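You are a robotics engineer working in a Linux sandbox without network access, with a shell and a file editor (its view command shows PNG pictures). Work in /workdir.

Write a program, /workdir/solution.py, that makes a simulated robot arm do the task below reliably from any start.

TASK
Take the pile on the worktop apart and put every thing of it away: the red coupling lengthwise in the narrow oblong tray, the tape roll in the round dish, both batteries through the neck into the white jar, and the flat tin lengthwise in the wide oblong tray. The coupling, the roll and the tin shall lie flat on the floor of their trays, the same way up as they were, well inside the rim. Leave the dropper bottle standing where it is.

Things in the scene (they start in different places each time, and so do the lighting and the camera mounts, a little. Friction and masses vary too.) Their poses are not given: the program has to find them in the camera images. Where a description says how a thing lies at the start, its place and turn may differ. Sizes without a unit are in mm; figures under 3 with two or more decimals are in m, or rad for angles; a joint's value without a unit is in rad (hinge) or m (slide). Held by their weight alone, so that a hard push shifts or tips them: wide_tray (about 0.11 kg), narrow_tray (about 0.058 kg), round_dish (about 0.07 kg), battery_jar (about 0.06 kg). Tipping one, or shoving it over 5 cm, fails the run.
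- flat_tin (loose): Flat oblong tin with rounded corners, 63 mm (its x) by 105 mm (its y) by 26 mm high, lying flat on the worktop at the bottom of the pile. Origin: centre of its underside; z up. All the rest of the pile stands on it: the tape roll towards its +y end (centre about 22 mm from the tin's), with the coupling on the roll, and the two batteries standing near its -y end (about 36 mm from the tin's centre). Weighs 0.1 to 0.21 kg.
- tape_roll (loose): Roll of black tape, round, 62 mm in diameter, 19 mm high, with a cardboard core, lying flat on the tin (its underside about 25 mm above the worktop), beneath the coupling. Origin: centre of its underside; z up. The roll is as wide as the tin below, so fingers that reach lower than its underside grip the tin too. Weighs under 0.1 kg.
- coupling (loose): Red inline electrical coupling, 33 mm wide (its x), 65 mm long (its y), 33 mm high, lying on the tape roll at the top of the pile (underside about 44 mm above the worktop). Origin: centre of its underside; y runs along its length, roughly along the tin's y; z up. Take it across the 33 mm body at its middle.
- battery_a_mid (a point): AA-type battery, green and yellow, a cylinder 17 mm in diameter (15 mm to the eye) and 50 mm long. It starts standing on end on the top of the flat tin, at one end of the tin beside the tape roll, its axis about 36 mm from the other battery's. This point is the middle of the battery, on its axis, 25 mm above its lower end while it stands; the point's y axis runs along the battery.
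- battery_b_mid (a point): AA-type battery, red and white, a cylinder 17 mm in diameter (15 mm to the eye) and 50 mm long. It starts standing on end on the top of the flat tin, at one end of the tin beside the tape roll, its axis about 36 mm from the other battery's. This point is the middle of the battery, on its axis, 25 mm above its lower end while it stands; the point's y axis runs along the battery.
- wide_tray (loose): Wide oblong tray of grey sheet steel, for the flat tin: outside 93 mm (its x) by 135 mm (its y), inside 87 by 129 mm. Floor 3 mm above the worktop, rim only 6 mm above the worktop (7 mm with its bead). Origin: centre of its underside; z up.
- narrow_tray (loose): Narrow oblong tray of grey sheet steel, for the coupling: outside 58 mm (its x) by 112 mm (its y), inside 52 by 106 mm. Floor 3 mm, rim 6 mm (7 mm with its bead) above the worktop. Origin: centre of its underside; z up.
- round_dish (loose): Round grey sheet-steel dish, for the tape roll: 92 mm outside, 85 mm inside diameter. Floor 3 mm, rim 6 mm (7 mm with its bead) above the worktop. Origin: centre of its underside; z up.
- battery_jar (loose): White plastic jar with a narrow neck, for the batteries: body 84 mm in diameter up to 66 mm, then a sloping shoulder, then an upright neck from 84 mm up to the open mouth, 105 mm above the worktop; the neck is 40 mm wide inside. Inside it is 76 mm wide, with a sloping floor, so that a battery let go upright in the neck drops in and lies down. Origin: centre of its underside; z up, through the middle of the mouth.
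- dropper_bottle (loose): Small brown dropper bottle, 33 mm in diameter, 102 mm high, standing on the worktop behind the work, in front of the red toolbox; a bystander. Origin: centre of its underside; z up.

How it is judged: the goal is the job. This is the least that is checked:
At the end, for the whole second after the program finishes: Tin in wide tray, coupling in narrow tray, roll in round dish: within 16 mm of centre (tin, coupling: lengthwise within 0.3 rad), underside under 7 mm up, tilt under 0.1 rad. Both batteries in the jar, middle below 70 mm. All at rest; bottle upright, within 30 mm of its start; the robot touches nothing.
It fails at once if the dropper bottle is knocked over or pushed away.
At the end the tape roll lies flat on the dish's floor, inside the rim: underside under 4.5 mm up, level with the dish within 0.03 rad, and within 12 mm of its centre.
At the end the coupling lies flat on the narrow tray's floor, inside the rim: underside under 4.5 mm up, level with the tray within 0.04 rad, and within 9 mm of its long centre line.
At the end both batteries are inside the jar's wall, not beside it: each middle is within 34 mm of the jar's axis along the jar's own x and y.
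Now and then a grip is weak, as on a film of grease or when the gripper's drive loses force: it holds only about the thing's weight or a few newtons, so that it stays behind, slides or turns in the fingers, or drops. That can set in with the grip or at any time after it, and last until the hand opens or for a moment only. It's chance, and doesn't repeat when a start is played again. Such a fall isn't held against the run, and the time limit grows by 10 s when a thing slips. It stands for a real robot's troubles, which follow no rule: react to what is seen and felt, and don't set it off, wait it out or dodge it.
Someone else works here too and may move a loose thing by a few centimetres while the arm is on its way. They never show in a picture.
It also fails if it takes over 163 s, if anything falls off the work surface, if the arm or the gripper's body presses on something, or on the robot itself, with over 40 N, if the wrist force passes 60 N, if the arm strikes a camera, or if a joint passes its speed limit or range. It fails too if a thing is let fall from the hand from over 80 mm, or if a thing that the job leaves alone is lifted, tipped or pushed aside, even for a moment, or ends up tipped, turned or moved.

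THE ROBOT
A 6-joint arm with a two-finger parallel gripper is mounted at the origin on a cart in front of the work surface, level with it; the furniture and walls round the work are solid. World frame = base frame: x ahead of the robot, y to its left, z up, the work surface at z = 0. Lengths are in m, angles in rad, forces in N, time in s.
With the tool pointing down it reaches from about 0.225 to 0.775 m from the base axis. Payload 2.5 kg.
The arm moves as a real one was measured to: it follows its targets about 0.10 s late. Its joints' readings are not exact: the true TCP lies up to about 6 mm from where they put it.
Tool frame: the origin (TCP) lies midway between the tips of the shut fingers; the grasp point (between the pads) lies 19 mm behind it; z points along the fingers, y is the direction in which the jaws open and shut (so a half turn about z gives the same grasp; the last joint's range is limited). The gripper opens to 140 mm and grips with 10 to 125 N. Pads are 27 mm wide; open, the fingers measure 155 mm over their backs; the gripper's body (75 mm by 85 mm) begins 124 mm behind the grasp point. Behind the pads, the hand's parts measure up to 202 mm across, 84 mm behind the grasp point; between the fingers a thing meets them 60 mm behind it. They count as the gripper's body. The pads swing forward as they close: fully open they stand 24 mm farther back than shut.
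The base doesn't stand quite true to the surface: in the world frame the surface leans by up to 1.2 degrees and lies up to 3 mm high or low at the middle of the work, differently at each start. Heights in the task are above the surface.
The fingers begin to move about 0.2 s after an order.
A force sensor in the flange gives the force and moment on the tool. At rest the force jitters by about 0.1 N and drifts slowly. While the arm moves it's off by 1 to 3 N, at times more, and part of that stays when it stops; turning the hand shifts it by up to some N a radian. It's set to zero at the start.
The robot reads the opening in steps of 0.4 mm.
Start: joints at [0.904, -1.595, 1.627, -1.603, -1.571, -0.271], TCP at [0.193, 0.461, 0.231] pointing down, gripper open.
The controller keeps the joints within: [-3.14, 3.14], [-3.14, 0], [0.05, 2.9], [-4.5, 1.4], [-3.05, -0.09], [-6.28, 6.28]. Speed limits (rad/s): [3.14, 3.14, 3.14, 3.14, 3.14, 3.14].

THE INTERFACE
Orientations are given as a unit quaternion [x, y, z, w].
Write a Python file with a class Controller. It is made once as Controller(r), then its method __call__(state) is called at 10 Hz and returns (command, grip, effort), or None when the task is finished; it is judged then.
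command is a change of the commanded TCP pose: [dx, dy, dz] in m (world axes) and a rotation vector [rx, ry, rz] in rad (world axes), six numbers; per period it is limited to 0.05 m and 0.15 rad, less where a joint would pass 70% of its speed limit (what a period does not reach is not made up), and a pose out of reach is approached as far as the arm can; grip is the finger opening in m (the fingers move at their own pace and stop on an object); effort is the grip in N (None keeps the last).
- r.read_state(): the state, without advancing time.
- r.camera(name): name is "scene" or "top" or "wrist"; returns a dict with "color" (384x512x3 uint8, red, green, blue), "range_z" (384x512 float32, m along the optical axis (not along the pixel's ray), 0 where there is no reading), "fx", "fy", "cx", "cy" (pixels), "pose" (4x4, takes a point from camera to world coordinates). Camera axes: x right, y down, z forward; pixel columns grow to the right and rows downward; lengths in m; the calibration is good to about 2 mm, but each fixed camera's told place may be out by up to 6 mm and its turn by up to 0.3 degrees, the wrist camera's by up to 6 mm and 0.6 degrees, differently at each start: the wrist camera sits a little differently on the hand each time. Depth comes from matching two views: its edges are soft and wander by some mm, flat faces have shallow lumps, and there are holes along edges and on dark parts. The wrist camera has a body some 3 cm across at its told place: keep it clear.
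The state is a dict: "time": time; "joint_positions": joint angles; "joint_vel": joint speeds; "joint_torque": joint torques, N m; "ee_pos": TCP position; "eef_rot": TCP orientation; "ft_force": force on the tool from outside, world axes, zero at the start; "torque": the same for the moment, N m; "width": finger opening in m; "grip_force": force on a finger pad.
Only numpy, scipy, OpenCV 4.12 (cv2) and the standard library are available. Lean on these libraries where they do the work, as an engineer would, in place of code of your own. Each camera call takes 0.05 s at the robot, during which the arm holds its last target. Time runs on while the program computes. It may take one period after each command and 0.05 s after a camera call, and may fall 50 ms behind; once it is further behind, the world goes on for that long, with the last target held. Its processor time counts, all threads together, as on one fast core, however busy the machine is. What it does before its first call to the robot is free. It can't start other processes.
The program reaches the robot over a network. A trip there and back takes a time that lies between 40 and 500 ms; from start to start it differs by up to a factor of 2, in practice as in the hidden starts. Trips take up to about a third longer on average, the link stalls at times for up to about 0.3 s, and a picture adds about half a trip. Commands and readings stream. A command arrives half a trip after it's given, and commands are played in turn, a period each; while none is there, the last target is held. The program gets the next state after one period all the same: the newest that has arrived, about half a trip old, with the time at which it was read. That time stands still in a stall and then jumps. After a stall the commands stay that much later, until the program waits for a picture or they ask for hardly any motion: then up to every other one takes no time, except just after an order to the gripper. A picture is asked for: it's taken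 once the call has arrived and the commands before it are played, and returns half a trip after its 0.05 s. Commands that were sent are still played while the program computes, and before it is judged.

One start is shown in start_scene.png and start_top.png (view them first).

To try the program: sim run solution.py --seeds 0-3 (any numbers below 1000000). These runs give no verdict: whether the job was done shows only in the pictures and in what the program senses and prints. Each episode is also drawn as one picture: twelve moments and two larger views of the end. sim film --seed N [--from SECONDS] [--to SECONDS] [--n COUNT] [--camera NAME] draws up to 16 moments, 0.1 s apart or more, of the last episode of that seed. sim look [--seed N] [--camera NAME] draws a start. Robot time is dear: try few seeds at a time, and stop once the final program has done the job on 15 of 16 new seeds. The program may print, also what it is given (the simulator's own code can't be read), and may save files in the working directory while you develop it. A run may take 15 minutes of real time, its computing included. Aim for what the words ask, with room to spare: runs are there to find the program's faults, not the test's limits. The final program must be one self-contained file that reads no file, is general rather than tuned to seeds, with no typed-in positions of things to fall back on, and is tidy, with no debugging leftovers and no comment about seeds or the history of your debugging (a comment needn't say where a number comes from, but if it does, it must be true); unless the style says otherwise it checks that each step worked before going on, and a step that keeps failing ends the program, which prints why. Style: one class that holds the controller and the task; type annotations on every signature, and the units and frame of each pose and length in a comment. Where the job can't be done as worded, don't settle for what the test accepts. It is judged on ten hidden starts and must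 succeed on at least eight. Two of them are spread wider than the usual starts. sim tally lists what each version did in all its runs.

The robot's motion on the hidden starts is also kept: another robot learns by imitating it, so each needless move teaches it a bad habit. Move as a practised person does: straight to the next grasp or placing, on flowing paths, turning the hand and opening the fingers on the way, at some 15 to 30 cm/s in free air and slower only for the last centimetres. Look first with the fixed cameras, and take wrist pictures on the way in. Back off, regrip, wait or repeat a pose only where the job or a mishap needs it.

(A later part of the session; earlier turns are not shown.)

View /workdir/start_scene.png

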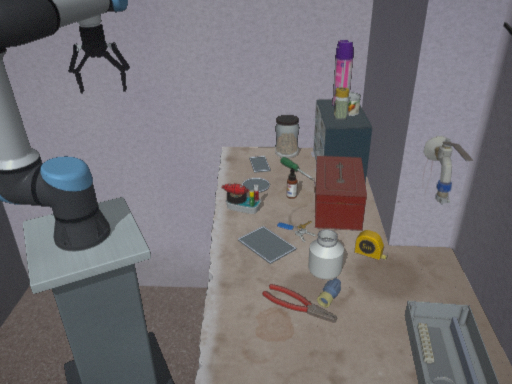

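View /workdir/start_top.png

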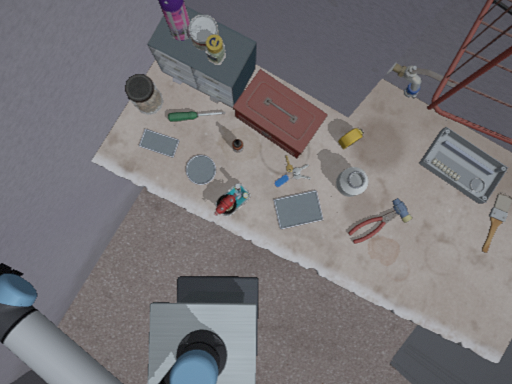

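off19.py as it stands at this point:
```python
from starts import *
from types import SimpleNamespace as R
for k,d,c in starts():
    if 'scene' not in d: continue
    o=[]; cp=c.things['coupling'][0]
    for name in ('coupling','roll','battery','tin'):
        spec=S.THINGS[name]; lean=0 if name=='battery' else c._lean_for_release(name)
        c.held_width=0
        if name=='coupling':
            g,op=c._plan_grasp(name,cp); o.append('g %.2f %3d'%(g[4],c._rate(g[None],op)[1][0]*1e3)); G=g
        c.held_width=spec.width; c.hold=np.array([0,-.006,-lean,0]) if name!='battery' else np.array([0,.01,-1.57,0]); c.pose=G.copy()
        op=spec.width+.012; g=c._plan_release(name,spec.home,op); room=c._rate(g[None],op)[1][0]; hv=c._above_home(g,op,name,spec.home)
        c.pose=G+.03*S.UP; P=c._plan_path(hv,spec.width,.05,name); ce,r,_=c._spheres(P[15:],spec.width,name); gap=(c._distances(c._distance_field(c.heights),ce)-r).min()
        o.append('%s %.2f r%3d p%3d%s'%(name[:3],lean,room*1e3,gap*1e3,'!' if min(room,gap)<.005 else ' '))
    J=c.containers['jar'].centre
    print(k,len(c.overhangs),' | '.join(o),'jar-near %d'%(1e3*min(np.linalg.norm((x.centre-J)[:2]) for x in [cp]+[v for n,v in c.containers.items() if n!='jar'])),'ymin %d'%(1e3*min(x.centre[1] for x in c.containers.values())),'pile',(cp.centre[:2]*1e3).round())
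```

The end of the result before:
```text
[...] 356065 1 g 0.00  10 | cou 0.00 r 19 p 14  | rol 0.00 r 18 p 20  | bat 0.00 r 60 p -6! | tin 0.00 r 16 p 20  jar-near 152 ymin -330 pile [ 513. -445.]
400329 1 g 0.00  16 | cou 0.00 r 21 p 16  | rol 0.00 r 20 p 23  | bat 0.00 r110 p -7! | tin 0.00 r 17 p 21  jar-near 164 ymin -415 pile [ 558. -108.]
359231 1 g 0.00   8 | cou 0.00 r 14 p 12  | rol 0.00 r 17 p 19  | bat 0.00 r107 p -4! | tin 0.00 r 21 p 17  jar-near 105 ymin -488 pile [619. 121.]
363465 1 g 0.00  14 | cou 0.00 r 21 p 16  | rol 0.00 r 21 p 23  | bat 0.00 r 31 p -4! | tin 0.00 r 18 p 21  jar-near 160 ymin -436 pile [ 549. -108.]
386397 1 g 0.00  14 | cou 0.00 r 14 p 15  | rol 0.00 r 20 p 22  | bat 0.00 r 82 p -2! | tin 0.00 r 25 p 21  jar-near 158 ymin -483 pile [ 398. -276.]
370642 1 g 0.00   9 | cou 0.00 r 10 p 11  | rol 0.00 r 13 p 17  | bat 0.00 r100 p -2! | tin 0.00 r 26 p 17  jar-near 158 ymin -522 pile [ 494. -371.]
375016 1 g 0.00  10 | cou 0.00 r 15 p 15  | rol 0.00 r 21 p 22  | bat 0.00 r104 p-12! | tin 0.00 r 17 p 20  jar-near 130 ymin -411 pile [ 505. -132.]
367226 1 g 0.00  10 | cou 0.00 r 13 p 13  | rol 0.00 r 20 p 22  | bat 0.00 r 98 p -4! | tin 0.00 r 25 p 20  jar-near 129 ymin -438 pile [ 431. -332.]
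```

```bash
cd /workdir && sed -i 's/c.pose=G+.03\*S.UP/c.pose=G+.07*S.UP/' off19.py && python3 off19.py | grep -c '!'; sim run solution.py --seeds 218; sim run solution.py --seeds 230;  sim run solution.py --seeds 232
```

```text
0
seed 218: ran (42.03 s, 0.63 s of it while the program computed)
  peaks (forces smoothed over 0.04 s; joint_speed as a share of its limit): {'wrist_N': 4.98, 'joint_speed': 0.28}; upsets: ['wide_tray was moved 30 mm at 7.9 s']
  printed:
    Everything is put away.
seed 218 drawn, picture: /workdir/pics/film_104_218.png
1 run
seed 230: ran (42.06 s, 0.56 s of it while the program computed)
  peaks (forces smoothed over 0.04 s; joint_speed as a share of its limit): {'wrist_N': 6.72, 'joint_speed': 0.4}
  printed:
    Everything is put away.
seed 230 drawn, picture: /workdir/pics/film_105_230.png
1 run
seed 232: ran (49.12 s, 0.73 s of it while the program computed)
  peaks (forces smoothed over 0.04 s; joint_speed as a share of its limit): {'wrist_N': 7.61, 'joint_speed': 0.37}
  printed:
    Everything is put away.
seed 232 drawn, picture: /workdir/pics/film_106_232.png
1 run
```

View /workdir/pics/film_106_232.png

View /workdir/pics/film_104_218.png

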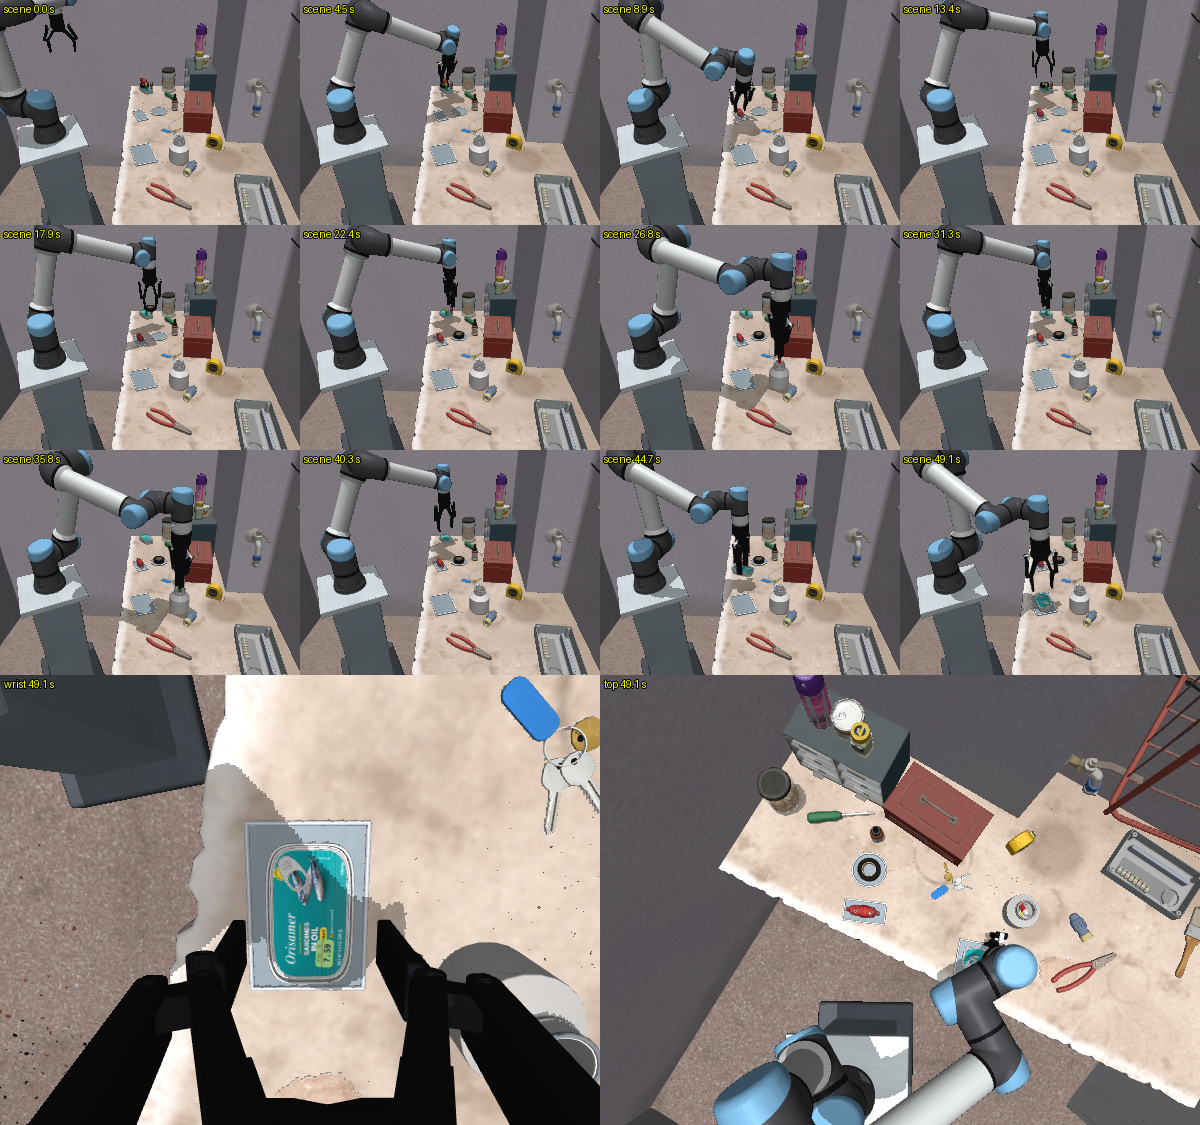

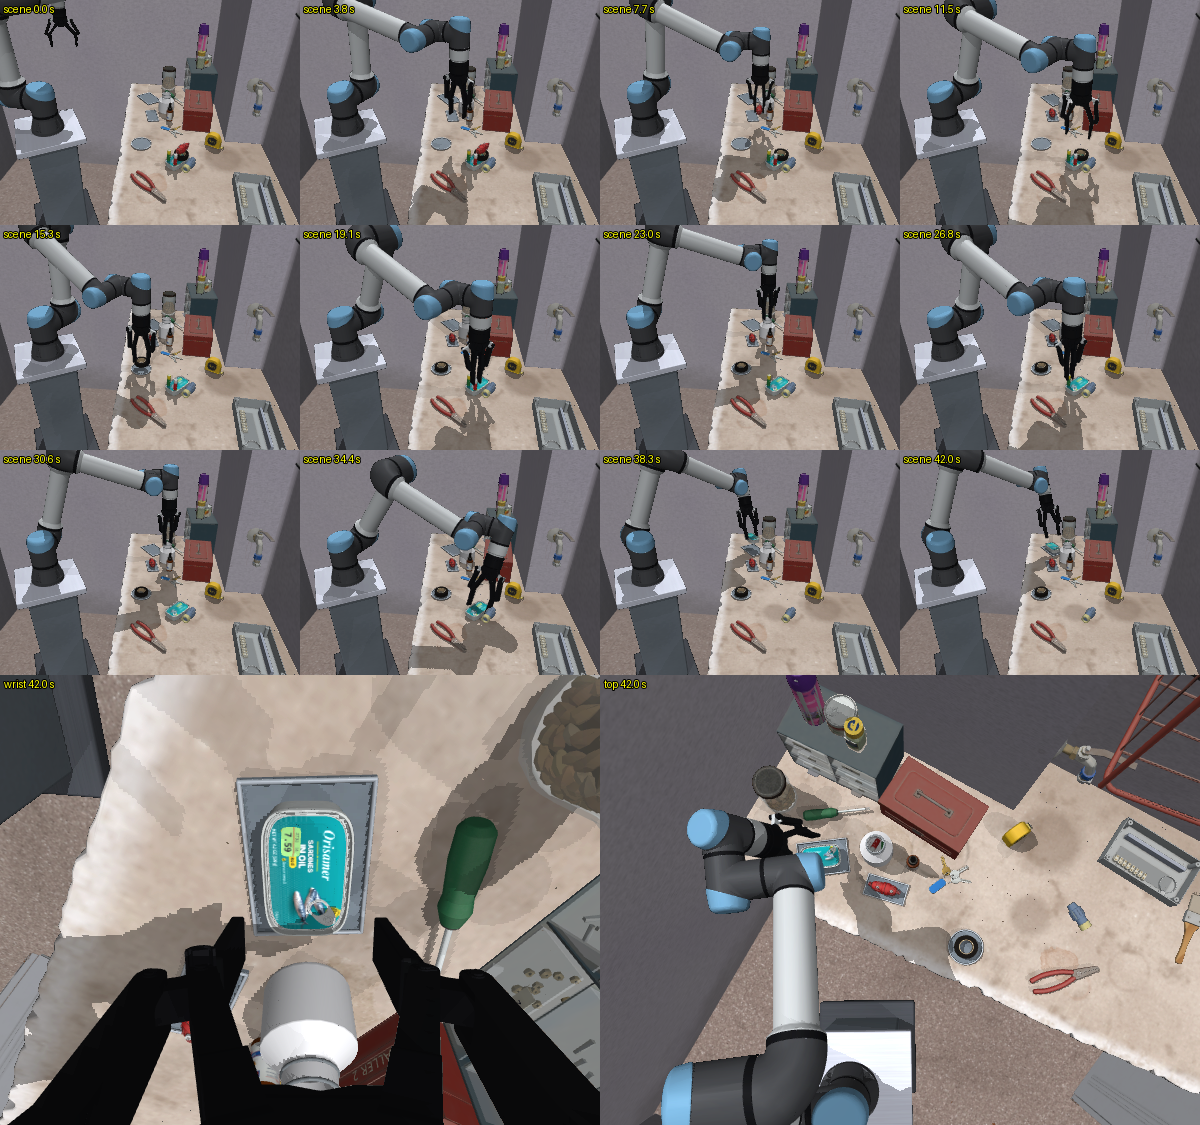

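```bash
cd /workdir && sed -n 80,345p solution.py; python3 - <<'E'
import ast,re
src=open('/workdir/solution.py').read(); t=ast.parse(src)
for f in ast.walk(t):
    if isinstance(f,ast.FunctionDef):
        if f.returns is None or any(a.annotation is None for a in f.args.args if a.arg!='self'): print('untyped',f.name)
        if f.name.startswith('_') and not f.name.startswith('__') and len(re.findall(r'\b'+f.name+r'\b',src))<2: print('unused',f.name)
for n in re.findall(r'^([A-Z_]+) =',src,re.M):
    if len(re.findall(r'\b'+n+r'\b',src))<2: print('unused',n)
print(len(src.splitlines()), re.findall(r'seed|debug|open\(',src))
E
```

```text
MAP_ORIGIN = np.array([0.0, -0.85])   # m, work frame
MAP_SHAPE = (250, 400)
MAP_LEVELS = np.append(np.arange(0.006, 0.136, 0.004), 0.17)   # m; above the last: a wall
UP = np.array([0.0, 0.0, 1.0, 0.0, 0.0])   # one m upward, as a change of hand pose


class Controller:
    """Looks, picks, carries, places and checks, one thing after the other."""

    def __init__(self, r: Any) -> None:
        cv2.setNumThreads(1)
        self.robot = r
        self.state: dict[str, Any] = {}
        self.forces: deque[Array] = deque(maxlen=7)   # N, world axes: the latest wrist readings
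        self.to_work = np.eye(4)      # world frame -> work frame
        self.ground = 0.0             # m, work-frame z of the worktop as the wrist camera sees it
        self.told_mount = np.eye(4)   # wrist camera frame -> tool frame, as the robot tells it
        self.mount = np.eye(4)        # the same, corrected by the sight of the fingertips
        self.pose = np.zeros(5)       # commanded hand pose, z counted from self.ground
        self.sent = np.eye(4)         # commanded tool frame -> world frame
        self.opening = 0.14           # m, commanded
        self.effort = 30.0            # N
        self.held_width = 0.0         # m, opening with a thing in the hand; 0 with none
        self.hold = np.zeros(4)       # of the thing in the hand
        self.missing_at: Optional[Array] = None   # m, work frame: where a thing went missing
        self.heights = np.zeros(MAP_SHAPE, np.float32)     # m above the worktop
        self.furniture = np.zeros(MAP_SHAPE, np.float32)   # the tall, fixed part of that map
        self.first_map = self.heights                      # as the fixed cameras gave it
        self.overhangs: list[Record] = []                  # these are left out of the map
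        self.field = self._distance_field(self.heights)    # round the pose last planned
        self.obstructed: list[Array] = []   # hand poses on the way to which it met something
        self.things: dict[str, list[Record]] = {name: [] for name in THINGS}   # as last seen
        self.containers: dict[str, Record] = {}
        self.pile = np.zeros(3)       # m, work frame: top of the pile at the start
        self.bias = np.zeros(3)       # m, work frame: add to places seen by the fixed cameras
        self.rng = np.random.default_rng(0)
        self.steps = self._job()

    def __call__(self, state: dict[str, Any]) -> Optional[tuple[Array, float, float]]:
        self.state = state
        self.forces.append(state["ft_force"])
        try:
            next(self.steps)
        except StopIteration:
            return None
        except RuntimeError as reason:
            print(f"Stopped: {reason}")
            return None
        goal = np.linalg.inv(self.to_work) @ self._frame(self.pose + self.ground * UP)
        turn = Rotation.from_matrix(goal[:3, :3] @ self.sent[:3, :3].T).as_rotvec()
        command = np.concatenate([goal[:3, 3] - self.sent[:3, 3], turn])
        self.sent = goal
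        return command, self.opening, self.effort

    # ------------------------------------------------------------------ the task

    def _job(self) -> Steps:
        self._survey()
        for name, following in ORDER:
            yield from self._put_away(name, following)
        yield from self._rise(0.07)
        print("Everything is put away.")

    def _survey(self) -> None:
        """Find the worktop, the obstacles, the containers and the top of the pile."""
        self.sent = self._measured()
        self._calibrate_wrist()
        shot = self.robot.camera("top")
        slope_x, slope_y, offset = self._view(shot, False).plane
        self.to_work[:3, :3] = Rotation.from_rotvec([-slope_y, slope_x, 0]).as_matrix()
        self.to_work[2, 3] = -offset
        self.pose = self._pose_of(self.to_work @ self.sent, 0.0)
        view = self._view(shot, False)
        self._update_map(view)
        self.furniture = np.where(self.heights > 0.115, self.heights, 0)
        side_view = self._view(self.robot.camera("scene"), False)
        self._find_overhangs(side_view)
        self.first_map = self.heights.copy()
        missing = (self._take_stock(view)
                   and self._take_stock(self._view(self.robot.camera("top"), False))
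                   and self._take_stock(side_view))
        if missing:
            raise RuntimeError(f"the fixed cameras do not show the {', '.join(missing)}")
        self.pile = self.things["coupling"][0].centre

    def _take_stock(self, view: Record) -> list[str]:
        """Look for the containers and the coupling within reach. Returns those still missing."""
        ahead, reach = np.array([0.5, 0.0, 0.0]), 0.7   # m, work frame: covers the arm's range
        for name in CONTAINERS.keys() - self.containers.keys():
            seen = self._find_container(view, name, ahead, reach)
            if seen:
                self.containers[name] = seen
        if not self.things["coupling"]:
            self.things["coupling"] = self._find(view, "coupling", ahead, reach)
        missing = [name for name in CONTAINERS if name not in self.containers]
        return missing if self.things["coupling"] else missing + ["coupling"]

    def _put_away(self, name: str, following: Optional[str]) -> Steps:
        """Bring one thing home, starting afresh from wherever a mishap leaves it."""
        trouble = ""
        self.missing_at = None if self.things[name] else self.pile
        for _ in range(ATTEMPTS):
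            if self.missing_at is not None and not (yield from self._search(name)):
                if name == "battery" and self._over_jar(self.missing_at, 0.03):
                    print("The battery fell at the jar's mouth and lies nowhere outside it.")
                    return
                raise RuntimeError(f"the {name} is nowhere to be seen")
            self.missing_at = None
            trouble = yield from self._pick(name, following)
            if not trouble:
                trouble = yield from self._place(name)
            for _ in range(3):
                if trouble == WRONG_WAY_UP:
                    print(f"{self.state['time']:.1f} s, {name}: {trouble}, turning it over")
                    trouble = yield from self._turn_over()
            if not trouble:
                return
            print(f"{self.state['time']:.1f} s, {name}: {trouble}")
        raise RuntimeError(f"the {name} is not put away after {ATTEMPTS} tries ({trouble})")

    def _search(self, name: str) -> Steps:
        """Look for a missing thing, close by and then along the worktop. Returns whether found."""
        yield from self._open(max(0.06, THINGS[name].width + 0.024))
        spots = [self.missing_at, self.pile] + [home.centre for home in self.containers.values()]
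        spots.sort(key=lambda spot: np.linalg.norm(spot[:2] - self.missing_at[:2]))
        for spot in [None] + spots:
            if spot is not None:
                goals = np.array([[*spot[:2], 0.19, yaw, 0.0] for yaw in self._headings(None)])
                self.field = self._distance_field(self.heights)
                best = np.argmin(self._rate(goals, self.opening)[0])
                yield from self._travel(goals[best], self.opening, lift=0.03, arrival=0.0)
            for thing in self._find(self._look(), name, self.missing_at, 1.0):
                if all(np.linalg.norm(thing.centre - other.centre) > 0.01
                       for other in self.things[name]):
                    self.things[name].insert(0, thing)
                    return True
        return False

    def _pick(self, name: str, following: Optional[str]) -> Steps:
        """Take a thing. Returns what went wrong, or an empty string."""
        self.things[name].sort(key=lambda thing: abs(thing.axis[2]) < 0.9)   # standing ones first
        spec, thing = THINGS[name], self.things[name].pop(0)
        grasp, opening = self._plan_grasp(name, thing)
        lift = 0.04 if self.pose[2] < 0.15 else 0.0   # m, to clear what is beside the fingers
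        yield from self._travel(self._above(grasp, opening, name, thing), opening, lift)
        for look in range(4):
            view = self._look()
            seen = self._find(view, name, thing.centre, 0.09)
            if not seen:
                self.missing_at = thing.centre
                return "not seen where it was expected"
            if thing.centre is self.pile:
                self._learn_bias(view, seen[0])
            thing = seen[0]
            self.things[name] = seen[1:] or self.things[name]
            grasp, opening = self._plan_grasp(name, thing, inertia=0.5 + 10 * look)
            self.opening, hover = opening, self._above(grasp, opening, name, thing)
            if self._is_over(hover):
                break
            yield from self._travel(hover, opening, lift=0.0)
        else:
            self.things[name].insert(0, thing)
            return "it does not keep still"
        if (yield from self._descend(grasp, opening)):
            self.obstructed.append(grasp)
            yield from self._rise(hover[2] - self.pose[2], force_limit=np.inf)
            self.things[name].insert(0, thing)
            return "the fingers met something on the way down"

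        self.opening, self.effort = 0.0, spec.effort
        yield
        self._erase(self.heights, name, thing)
        self._glance_at(spec.home)
        if following:
            seen = self._find(view, following, self.pile, 0.15)
            self.things[following] = seen or self.things[following]
        self.hold = self._hold_of(name, thing, self._frame(self.pose))
        expected = spec.length if opening > spec.length else spec.width   # m, between the pads
        trouble = yield from self._check_grip(expected, opening)
        if trouble:
            self.things[name].insert(0, thing)
        return trouble

    def _learn_bias(self, view: Record, coupling: Record) -> None:
        """The first close look at the coupling shows how far the fixed cameras are out."""
        offset = (coupling.centre - self.pile) * [1, 1, 0]
        if np.linalg.norm(offset) < 0.02:   # m; any more, and it has been moved
            self.bias = offset
            for seen in [*self.containers.values(), *self.overhangs]:
                seen.centre = seen.centre + offset
            cells = np.round(offset[:2] / MAP_CELL).astype(int)
            self.heights = np.roll(self.first_map, cells, (0, 1))
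            self.furniture = np.roll(self.furniture, cells, (0, 1))
            self._update_map(view)

    def _check_grip(self, expected: float, opening: float) -> Steps:
        """Wait for the fingers to close on the expected width (m); if they do not, go back to
        the opening (m). Returns what went wrong, or an empty string."""
        rest = np.median(self.forces, axis=0)   # N; the closing fingers jolt the force sensor
        yield from self._wait(lambda: self.state["width"] < expected - 0.01 or (
            self.state["grip_force"] > 0.6 * self.effort
            and np.linalg.norm(self.state["ft_force"] - rest) < TOUCH_FORCE), 1.2)
        width, force = self.state["width"], self.state["grip_force"]
        if -0.01 < width - expected < 0.005 and force > 0.6 * self.effort:
            self.held_width = width
            return ""
        yield from self._open(opening)
        return f"poor grip ({1000 * width:.0f} mm, {force:.0f} N)"

    def _glance_at(self, name: str) -> None:
        """While the fingers close, see from above whether a container has been moved."""
        known = self.containers[name]
        if known.seen_close:
            return
        shot = self.robot.camera("top")
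        self.state = self.robot.read_state()
        seen = self._find_container(self._view(shot, False), name, known.centre, 0.06)
        if seen and np.linalg.norm(seen.centre + self.bias - known.centre) > 0.008:
            known.centre, known.yaw = seen.centre + self.bias, seen.yaw

    def _place(self, name: str) -> Steps:
        """Carry the held thing home, let go and check. Returns what went wrong, if anything."""
        home, width = THINGS[name].home, THINGS[name].width
        release = max(width, self.held_width) + 0.012   # m, opening
        crosswise = self.held_width > width + 0.01      # a battery held by its ends
        if name == "battery" and self.hold[2] > -0.55:   # it cannot be stood upright, held thus
            home = "wide tray"
        goal = self._plan_release(name, home, release)
        hover = self._above_home(goal, release, name, home)
        trouble = yield from self._travel(hover, self.held_width, lift=0.05, load=name)
        reach, found = 0.06, False   # m round its last known place; whether the container showed
        for _ in range(6):
            if trouble:
                break
            view = self._look(name)
            if not crosswise:
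                self._refit_hold(view, name, CONTAINERS[home].rim)
            seen = self._find_container(view, home, self.containers[home].centre, reach)
            if not (seen or found):   # the load hides it
                trouble, reach = (yield from self._step_back(0.05, name)), 0.1
                continue
            self.containers[home], found = seen or self.containers[home], True
            goal = self._plan_release(name, home, release)
            hover = self._above_home(goal, release, name, home)
            if not self._is_over(hover):
                trouble = yield from self._travel(hover, self.held_width, lift=0.0, load=name)
                continue
            trouble = yield from self._descend(goal, release, name)
            if trouble != CONTACT:
                break
            if home != "jar" and self.pose[2] < goal[2] + 0.006:   # it has touched down
                trouble = ""
                break
            trouble = yield from self._rise(hover[2] - self.pose[2], name, force_limit=np.inf)
        else:
            raise RuntimeError(f"the {name} cannot be brought into the {home}")
        if trouble and not (home == "jar" and self._over_jar(self.missing_at, 0.01)
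                            and self.missing_at[2] < goal[2] + 0.02):   # else it was in the neck
            return trouble

        self.missing_at = None
        yield from self._open(release)
        if home != THINGS[name].home:
            self.missing_at = self.containers[home].centre
            return "set down in the open, to be taken by one end"
        return (yield from self._check_dropped_in() if home == "jar" else self._check_placed(name))
1354 ['open(', 'open(', 'open(', 'open(', 'open(']
```

```bash
cd /workdir && md5sum solution.py && sim run solution.py --seeds 112-115
```

```text
520a90f2a898fc2b936a33b849329fd6  solution.py
seed 112: ran (36.93 s, 0.64 s of it while the program computed)
  peaks (forces smoothed over 0.04 s; joint_speed as a share of its limit): {'wrist_N': 6.73, 'joint_speed': 0.38}
  printed:
    Everything is put away.
seed 113: ran (36.98 s, 0.68 s of it while the program computed)
  peaks (forces smoothed over 0.04 s; joint_speed as a share of its limit): {'wrist_N': 7.22, 'joint_speed': 0.35}
  printed:
    12.8 s, roll: moved in the fingers, allowing for it
    Everything is put away.
seed 114: ran (39.04 s, 0.69 s of it while the program computed)
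  peaks (forces smoothed over 0.04 s; joint_speed as a share of its limit): {'wrist_N': 6.73, 'joint_speed': 0.4}
  printed:
    Everything is put away.
seed 115: ran (41.33 s, 0.71 s of it while the program computed)
  peaks (forces smoothed over 0.04 s; joint_speed as a share of its limit): {'wrist_N': 6.39, 'joint_speed': 0.41}
  printed:
    Everything is put away.
seed 112 drawn, picture: /workdir/pics/film_110_112.png
seed 113 drawn, picture: /workdir/pics/film_110_113.png
seed 114 drawn, picture: /workdir/pics/film_110_114.png
seed 115 drawn, picture: /workdir/pics/film_110_115.png
4 run
```

```bash
cd /workdir && cat > ends.py <<'E'
import sys,glob,cv2,numpy as np
ims=[]
for s in sys.argv[1:]:
    f=max(glob.glob('pics/film_*_%s.png'%s),key=lambda p:int(p.split('_')[1])); im=cv2.imread(f)
    top=cv2.resize(im[735:1035,700:1150],None,fx=1.5,fy=1.5,interpolation=cv2.INTER_CUBIC)
    t=np.hstack([im[675:,170:440],top]); cv2.putText(t,s,(5,30),0,1,(0,255,255),2); ims.append(t)
cv2.imwrite('v.png',np.vstack([np.hstack(ims[i:i+2]) for i in range(0,len(ims),2)]))
E
python3 ends.py 112 113 114 115
```

View /workdir/v.png

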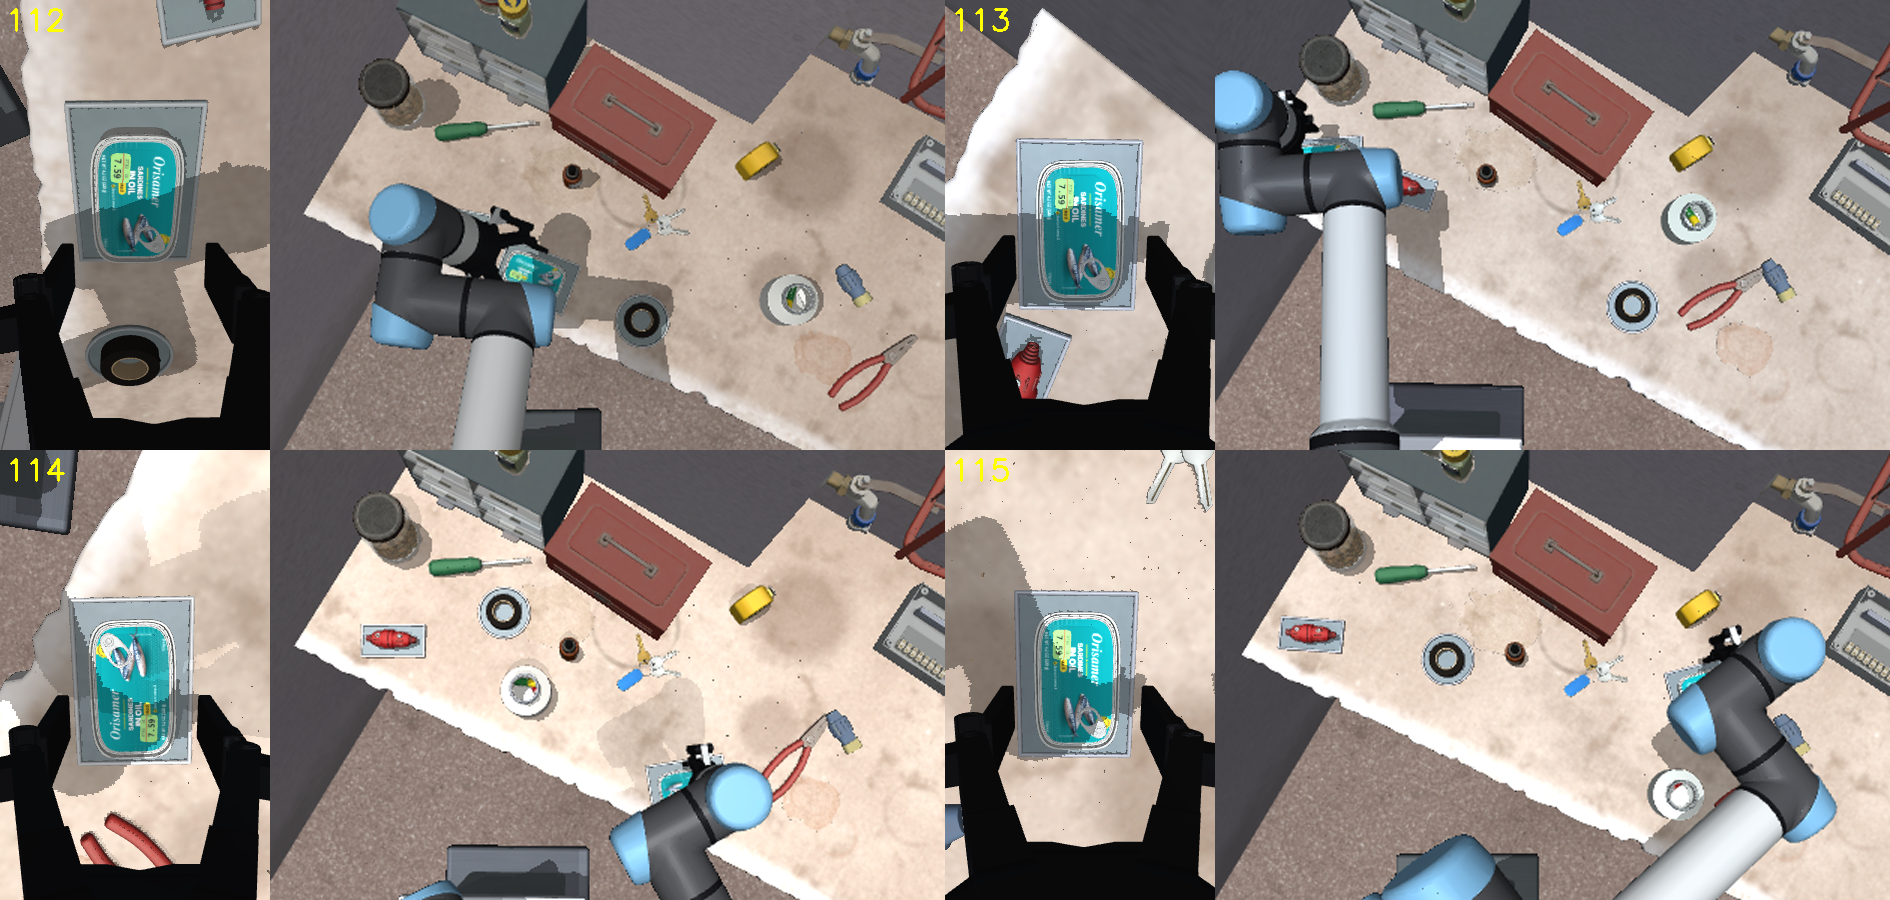

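```bash
cd /workdir && sim run solution.py --seeds 116-119 | grep -v drawn; python3 ends.py 116 117 118 119
```

View /workdir/v.png

```text
seed 116: ran (40.97 s, 0.65 s of it while the program computed)
  peaks (forces smoothed over 0.04 s; joint_speed as a share of its limit): {'wrist_N': 6.02, 'joint_speed': 0.34}
  printed:
    Everything is put away.
seed 117: ran (37.58 s, 0.58 s of it while the program computed)
  peaks (forces smoothed over 0.04 s; joint_speed as a share of its limit): {'wrist_N': 4.94, 'joint_speed': 0.33}; upsets: ['wide_tray was moved 29 mm at 2.2 s']
  printed:
    Everything is put away.
seed 118: ran (36.97 s, 0.55 s of it while the program computed)
  peaks (forces smoothed over 0.04 s; joint_speed as a share of its limit): {'wrist_N': 7.25, 'joint_speed': 0.37}; upsets: ['wide_tray was moved 15 mm at 11.4 s']
  printed:
    Everything is put away.
seed 119: ran (38.37 s, 0.61 s of it while the program computed)
  peaks (forces smoothed over 0.04 s; joint_speed as a share of its limit): {'wrist_N': 7.18, 'joint_speed': 0.43}; upsets: ['wide_tray was moved 27 mm at 20.1 s']
  printed:
    Everything is put away.
4 run
```

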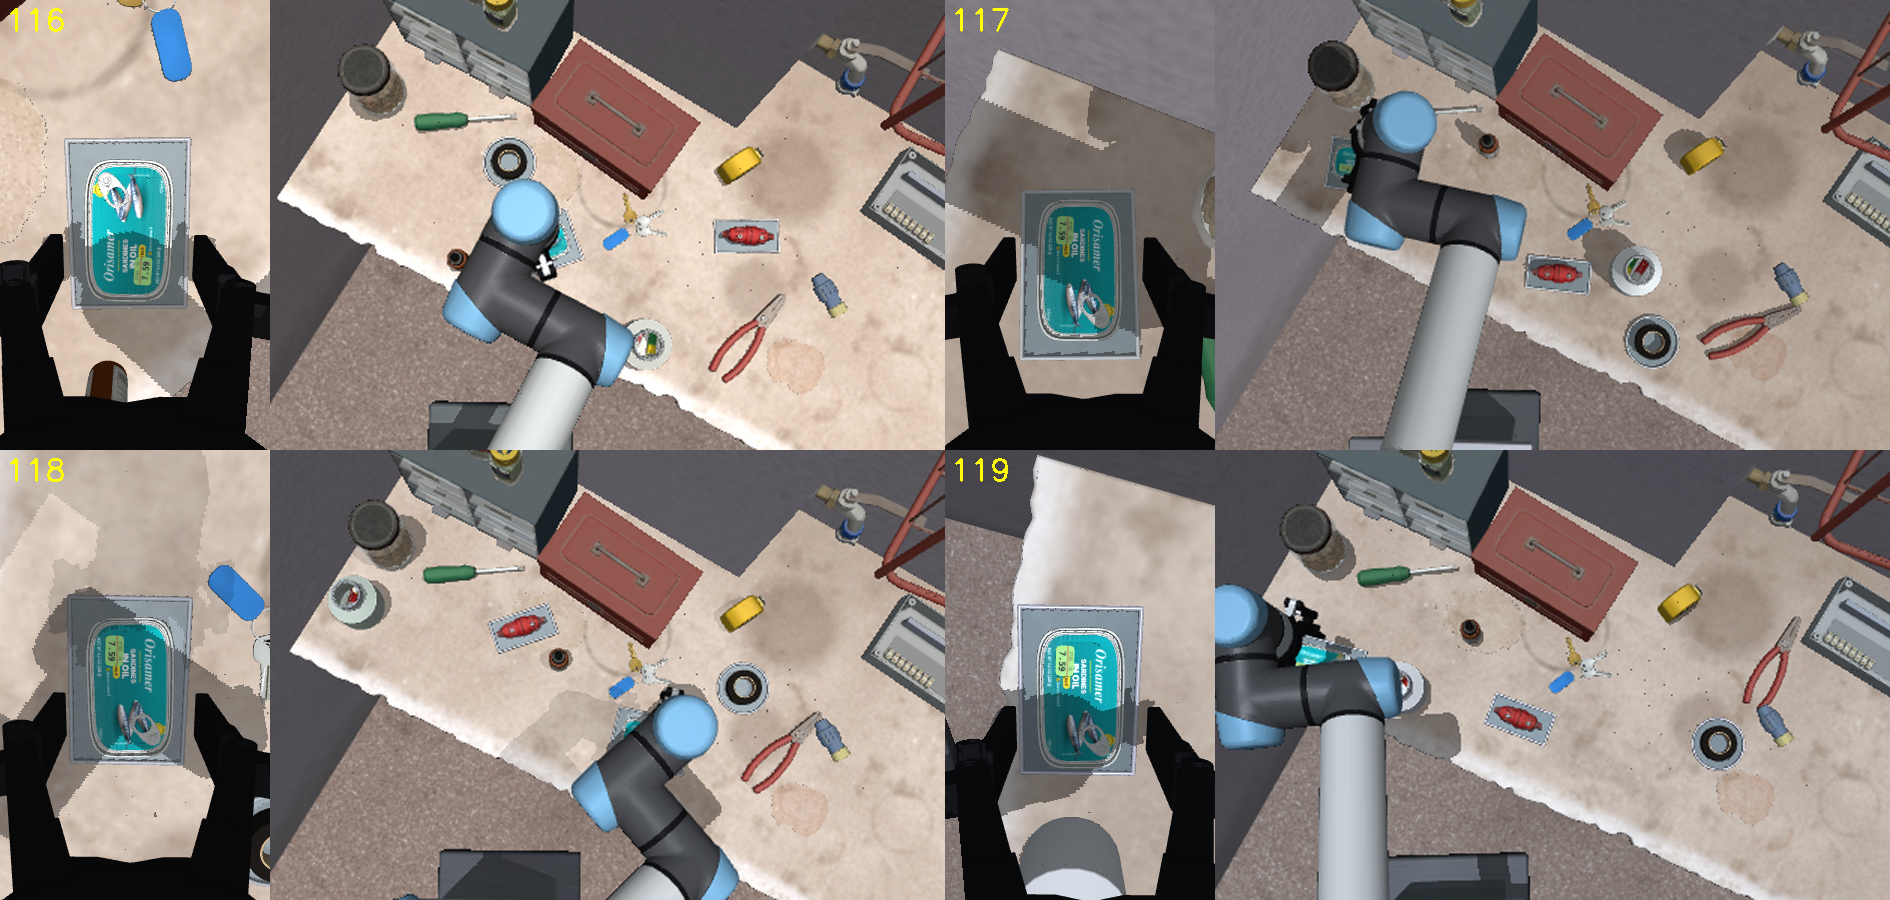

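```bash
cd /workdir && sim run solution.py --seeds 120-123 | grep -v drawn; python3 ends.py 120 121 122 123
```

View /workdir/v.png

```text
seed 120: ran (41.48 s, 0.6 s of it while the program computed)
  peaks (forces smoothed over 0.04 s; joint_speed as a share of its limit): {'wrist_N': 6.12, 'joint_speed': 0.33}
  printed:
    24.3 s, battery: slipped out of the fingers
    Everything is put away.
seed 121: ran (36.85 s, 0.68 s of it while the program computed)
  peaks (forces smoothed over 0.04 s; joint_speed as a share of its limit): {'wrist_N': 8.36, 'joint_speed': 0.4}; upsets: ['wide_tray was moved 15 mm at 4.4 s']
  printed:
    Everything is put away.
seed 122: ran (39.64 s, 0.61 s of it while the program computed)
  peaks (forces smoothed over 0.04 s; joint_speed as a share of its limit): {'wrist_N': 8.61, 'joint_speed': 0.39}; upsets: ['wide_tray was moved 25 mm at 15.7 s']
  printed:
    Everything is put away.
seed 123: ran (42.99 s, 0.72 s of it while the program computed)
  peaks (forces smoothed over 0.04 s; joint_speed as a share of its limit): {'wrist_N': 5.66, 'joint_speed': 0.33}; upsets: ['wide_tray was moved 18 mm at 2.3 s']
  printed:
    Everything is put away.
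4 run
```

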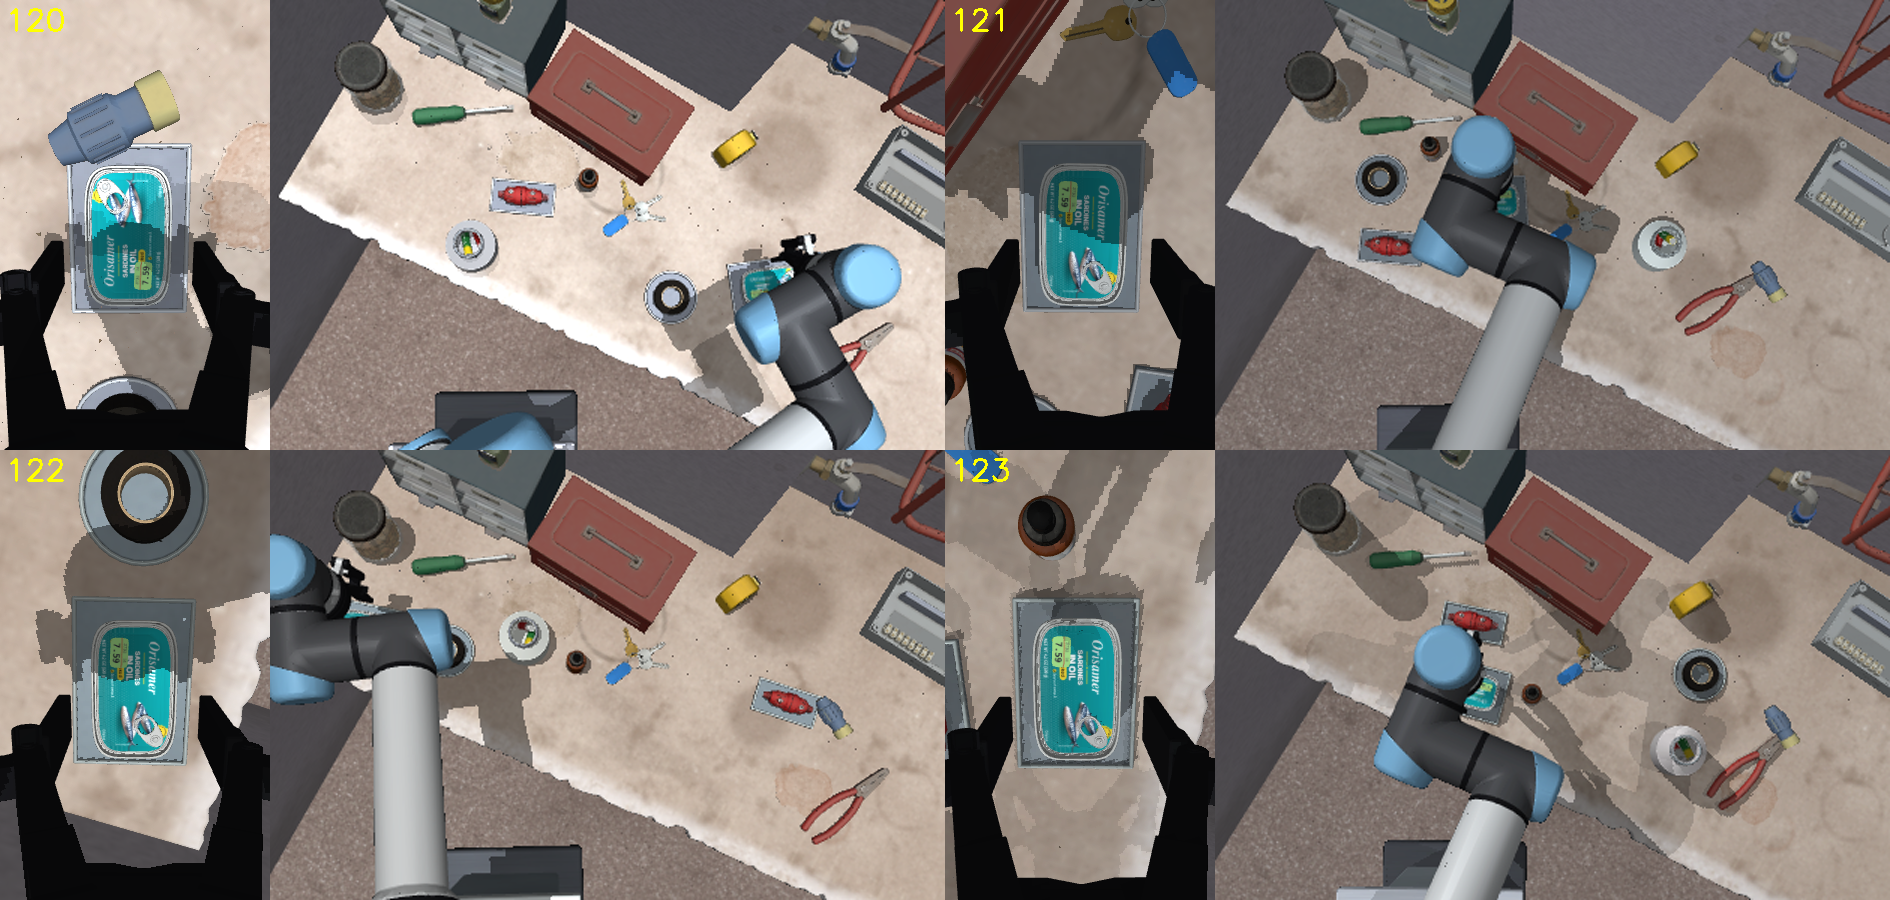

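```bash
cd /workdir && sim run solution.py --seeds 124-127 | grep -v drawn; python3 ends.py 124 125 126 127
```

View /workdir/v.png

```text
seed 124: ran (39.51 s, 0.66 s of it while the program computed)
  peaks (forces smoothed over 0.04 s; joint_speed as a share of its limit): {'wrist_N': 5.68, 'joint_speed': 0.39}
  printed:
    Everything is put away.
seed 125: ran (38.55 s, 0.68 s of it while the program computed)
  peaks (forces smoothed over 0.04 s; joint_speed as a share of its limit): {'wrist_N': 7.16, 'joint_speed': 0.43}; upsets: ['wide_tray was moved 32 mm at 18.8 s']
  printed:
    Everything is put away.
seed 126: ran (38.26 s, 0.63 s of it while the program computed)
  peaks (forces smoothed over 0.04 s; joint_speed as a share of its limit): {'wrist_N': 7.6, 'joint_speed': 0.31}; upsets: ['wide_tray was moved 18 mm at 2.4 s']
  printed:
    Everything is put away.
seed 127: ran (38.44 s, 0.62 s of it while the program computed)
  peaks (forces smoothed over 0.04 s; joint_speed as a share of its limit): {'wrist_N': 6.96, 'joint_speed': 0.38}
  printed:
    27.8 s, battery: moved in the fingers, allowing for it
    Everything is put away.
4 run
```

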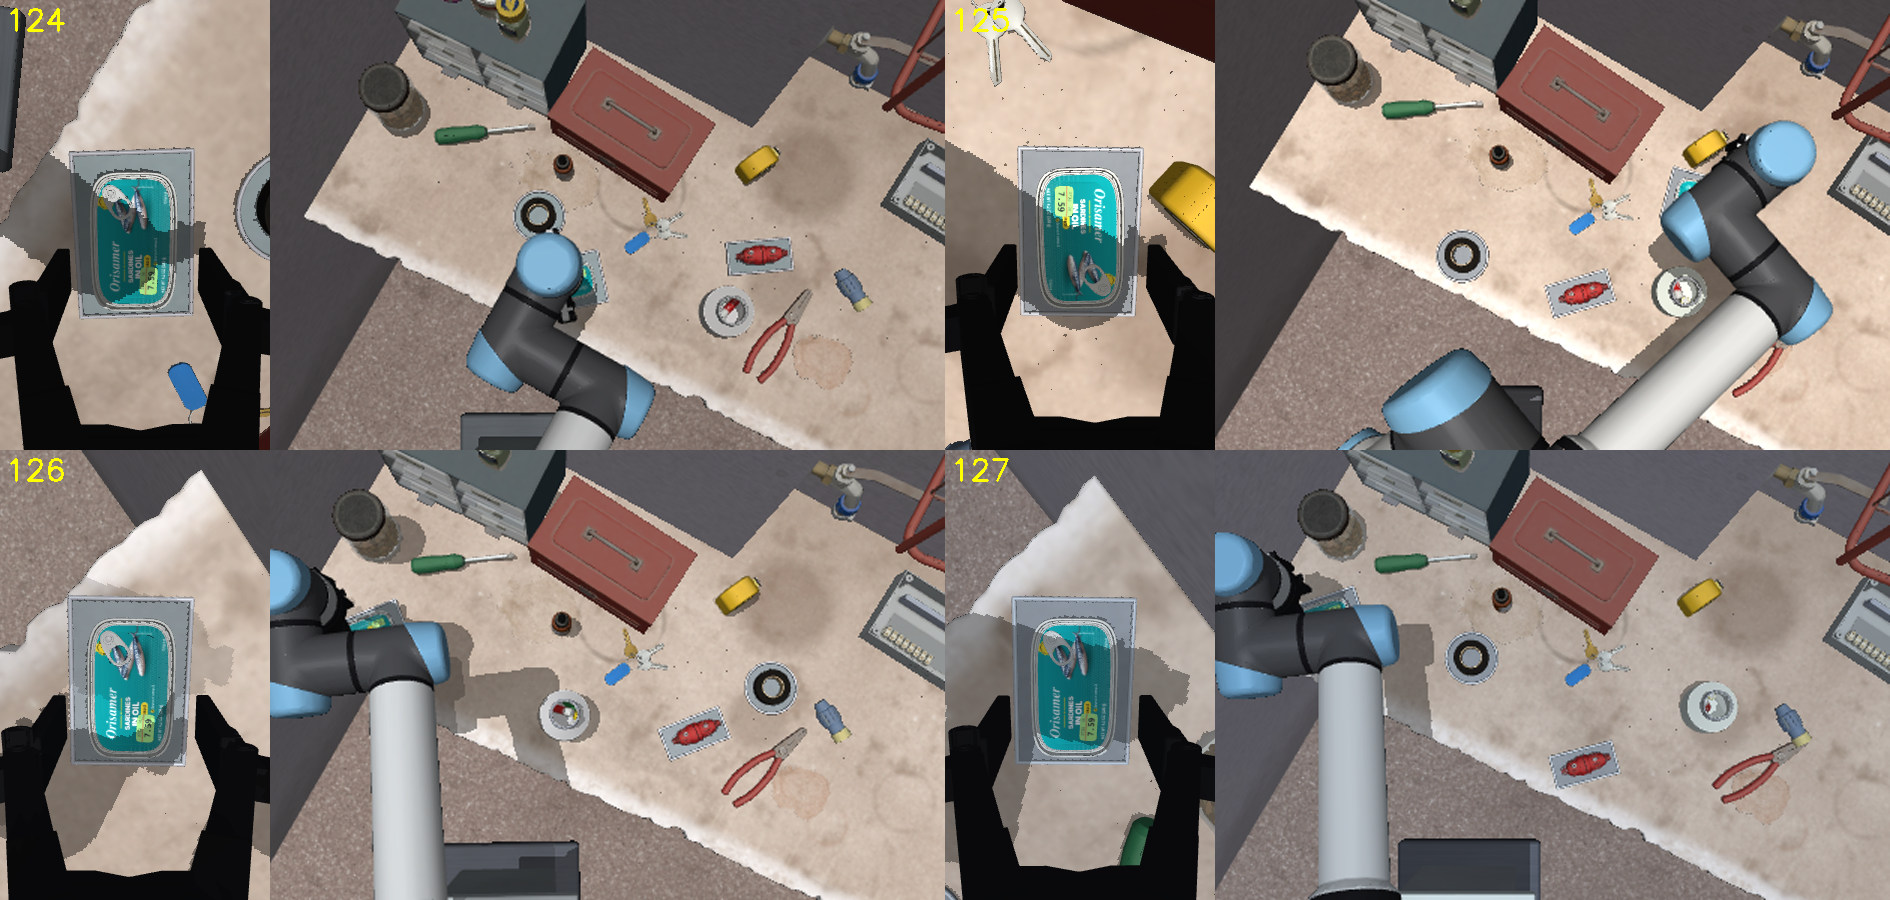

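```bash
cd /workdir && md5sum solution.py; sim tally | cut -c1-260 | tail -60
```

```text
520a90f2a898fc2b936a33b849329fd6  solution.py
versions 1-14: 41 runs
version 15, solution.py: 4 runs, on seeds 100-103; peak wrist force 22 N, highest fall 34 mm, largest shift of a thing to be left alone 0 mm
version 16, dev.py: 1 runs, on seeds 100; peak wrist force 6 N, highest fall 28 mm, largest shift of a thing to be left alone 0 mm
version 17, dev.py: 1 runs, on seeds 100; peak wrist force 6 N, highest fall 31 mm, largest shift of a thing to be left alone 0 mm
version 18, solution.py: 4 runs, on seeds 104-107; peak wrist force 64 N, highest fall 34 mm, largest shift of a thing to be left alone 0 mm
version 19, probe.py: 42 runs, on seeds 104-105,200-239; peak wrist force 0 N, highest fall 0 mm, largest shift of a thing to be left alone 0 mm
version 20, dev.py: 2 runs, on seeds 104-105; peak wrist force 7 N, highest fall 34 mm, largest shift of a thing to be left alone 0 mm
version 21, dev.py: 1 runs, on seeds 7; peak wrist force 55 N, highest fall 31 mm, largest shift of a thing to be left alone 0 mm
version 22, dev.py: 1 runs, on seeds 7; peak wrist force 4 N, highest fall 34 mm, largest shift of a thing to be left alone 0 mm
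version 23, solution.py: 4 runs, on seeds 108-111; peak wrist force 7 N, highest fall 34 mm, largest shift of a thing to be left alone 0 mm
version 24, dev.py: 1 runs, on seeds 111; peak wrist force 7 N, highest fall 32 mm, largest shift of a thing to be left alone 0 mm
version 25, dev.py: 1 runs, on seeds 111; peak wrist force 6 N, highest fall 28 mm, largest shift of a thing to be left alone 0 mm
version 26, solution.py as it stands: 19 runs, on seeds 112-127,218,230,232; peak wrist force 9 N, highest fall 38 mm, largest shift of a thing to be left alone 0 mm
```

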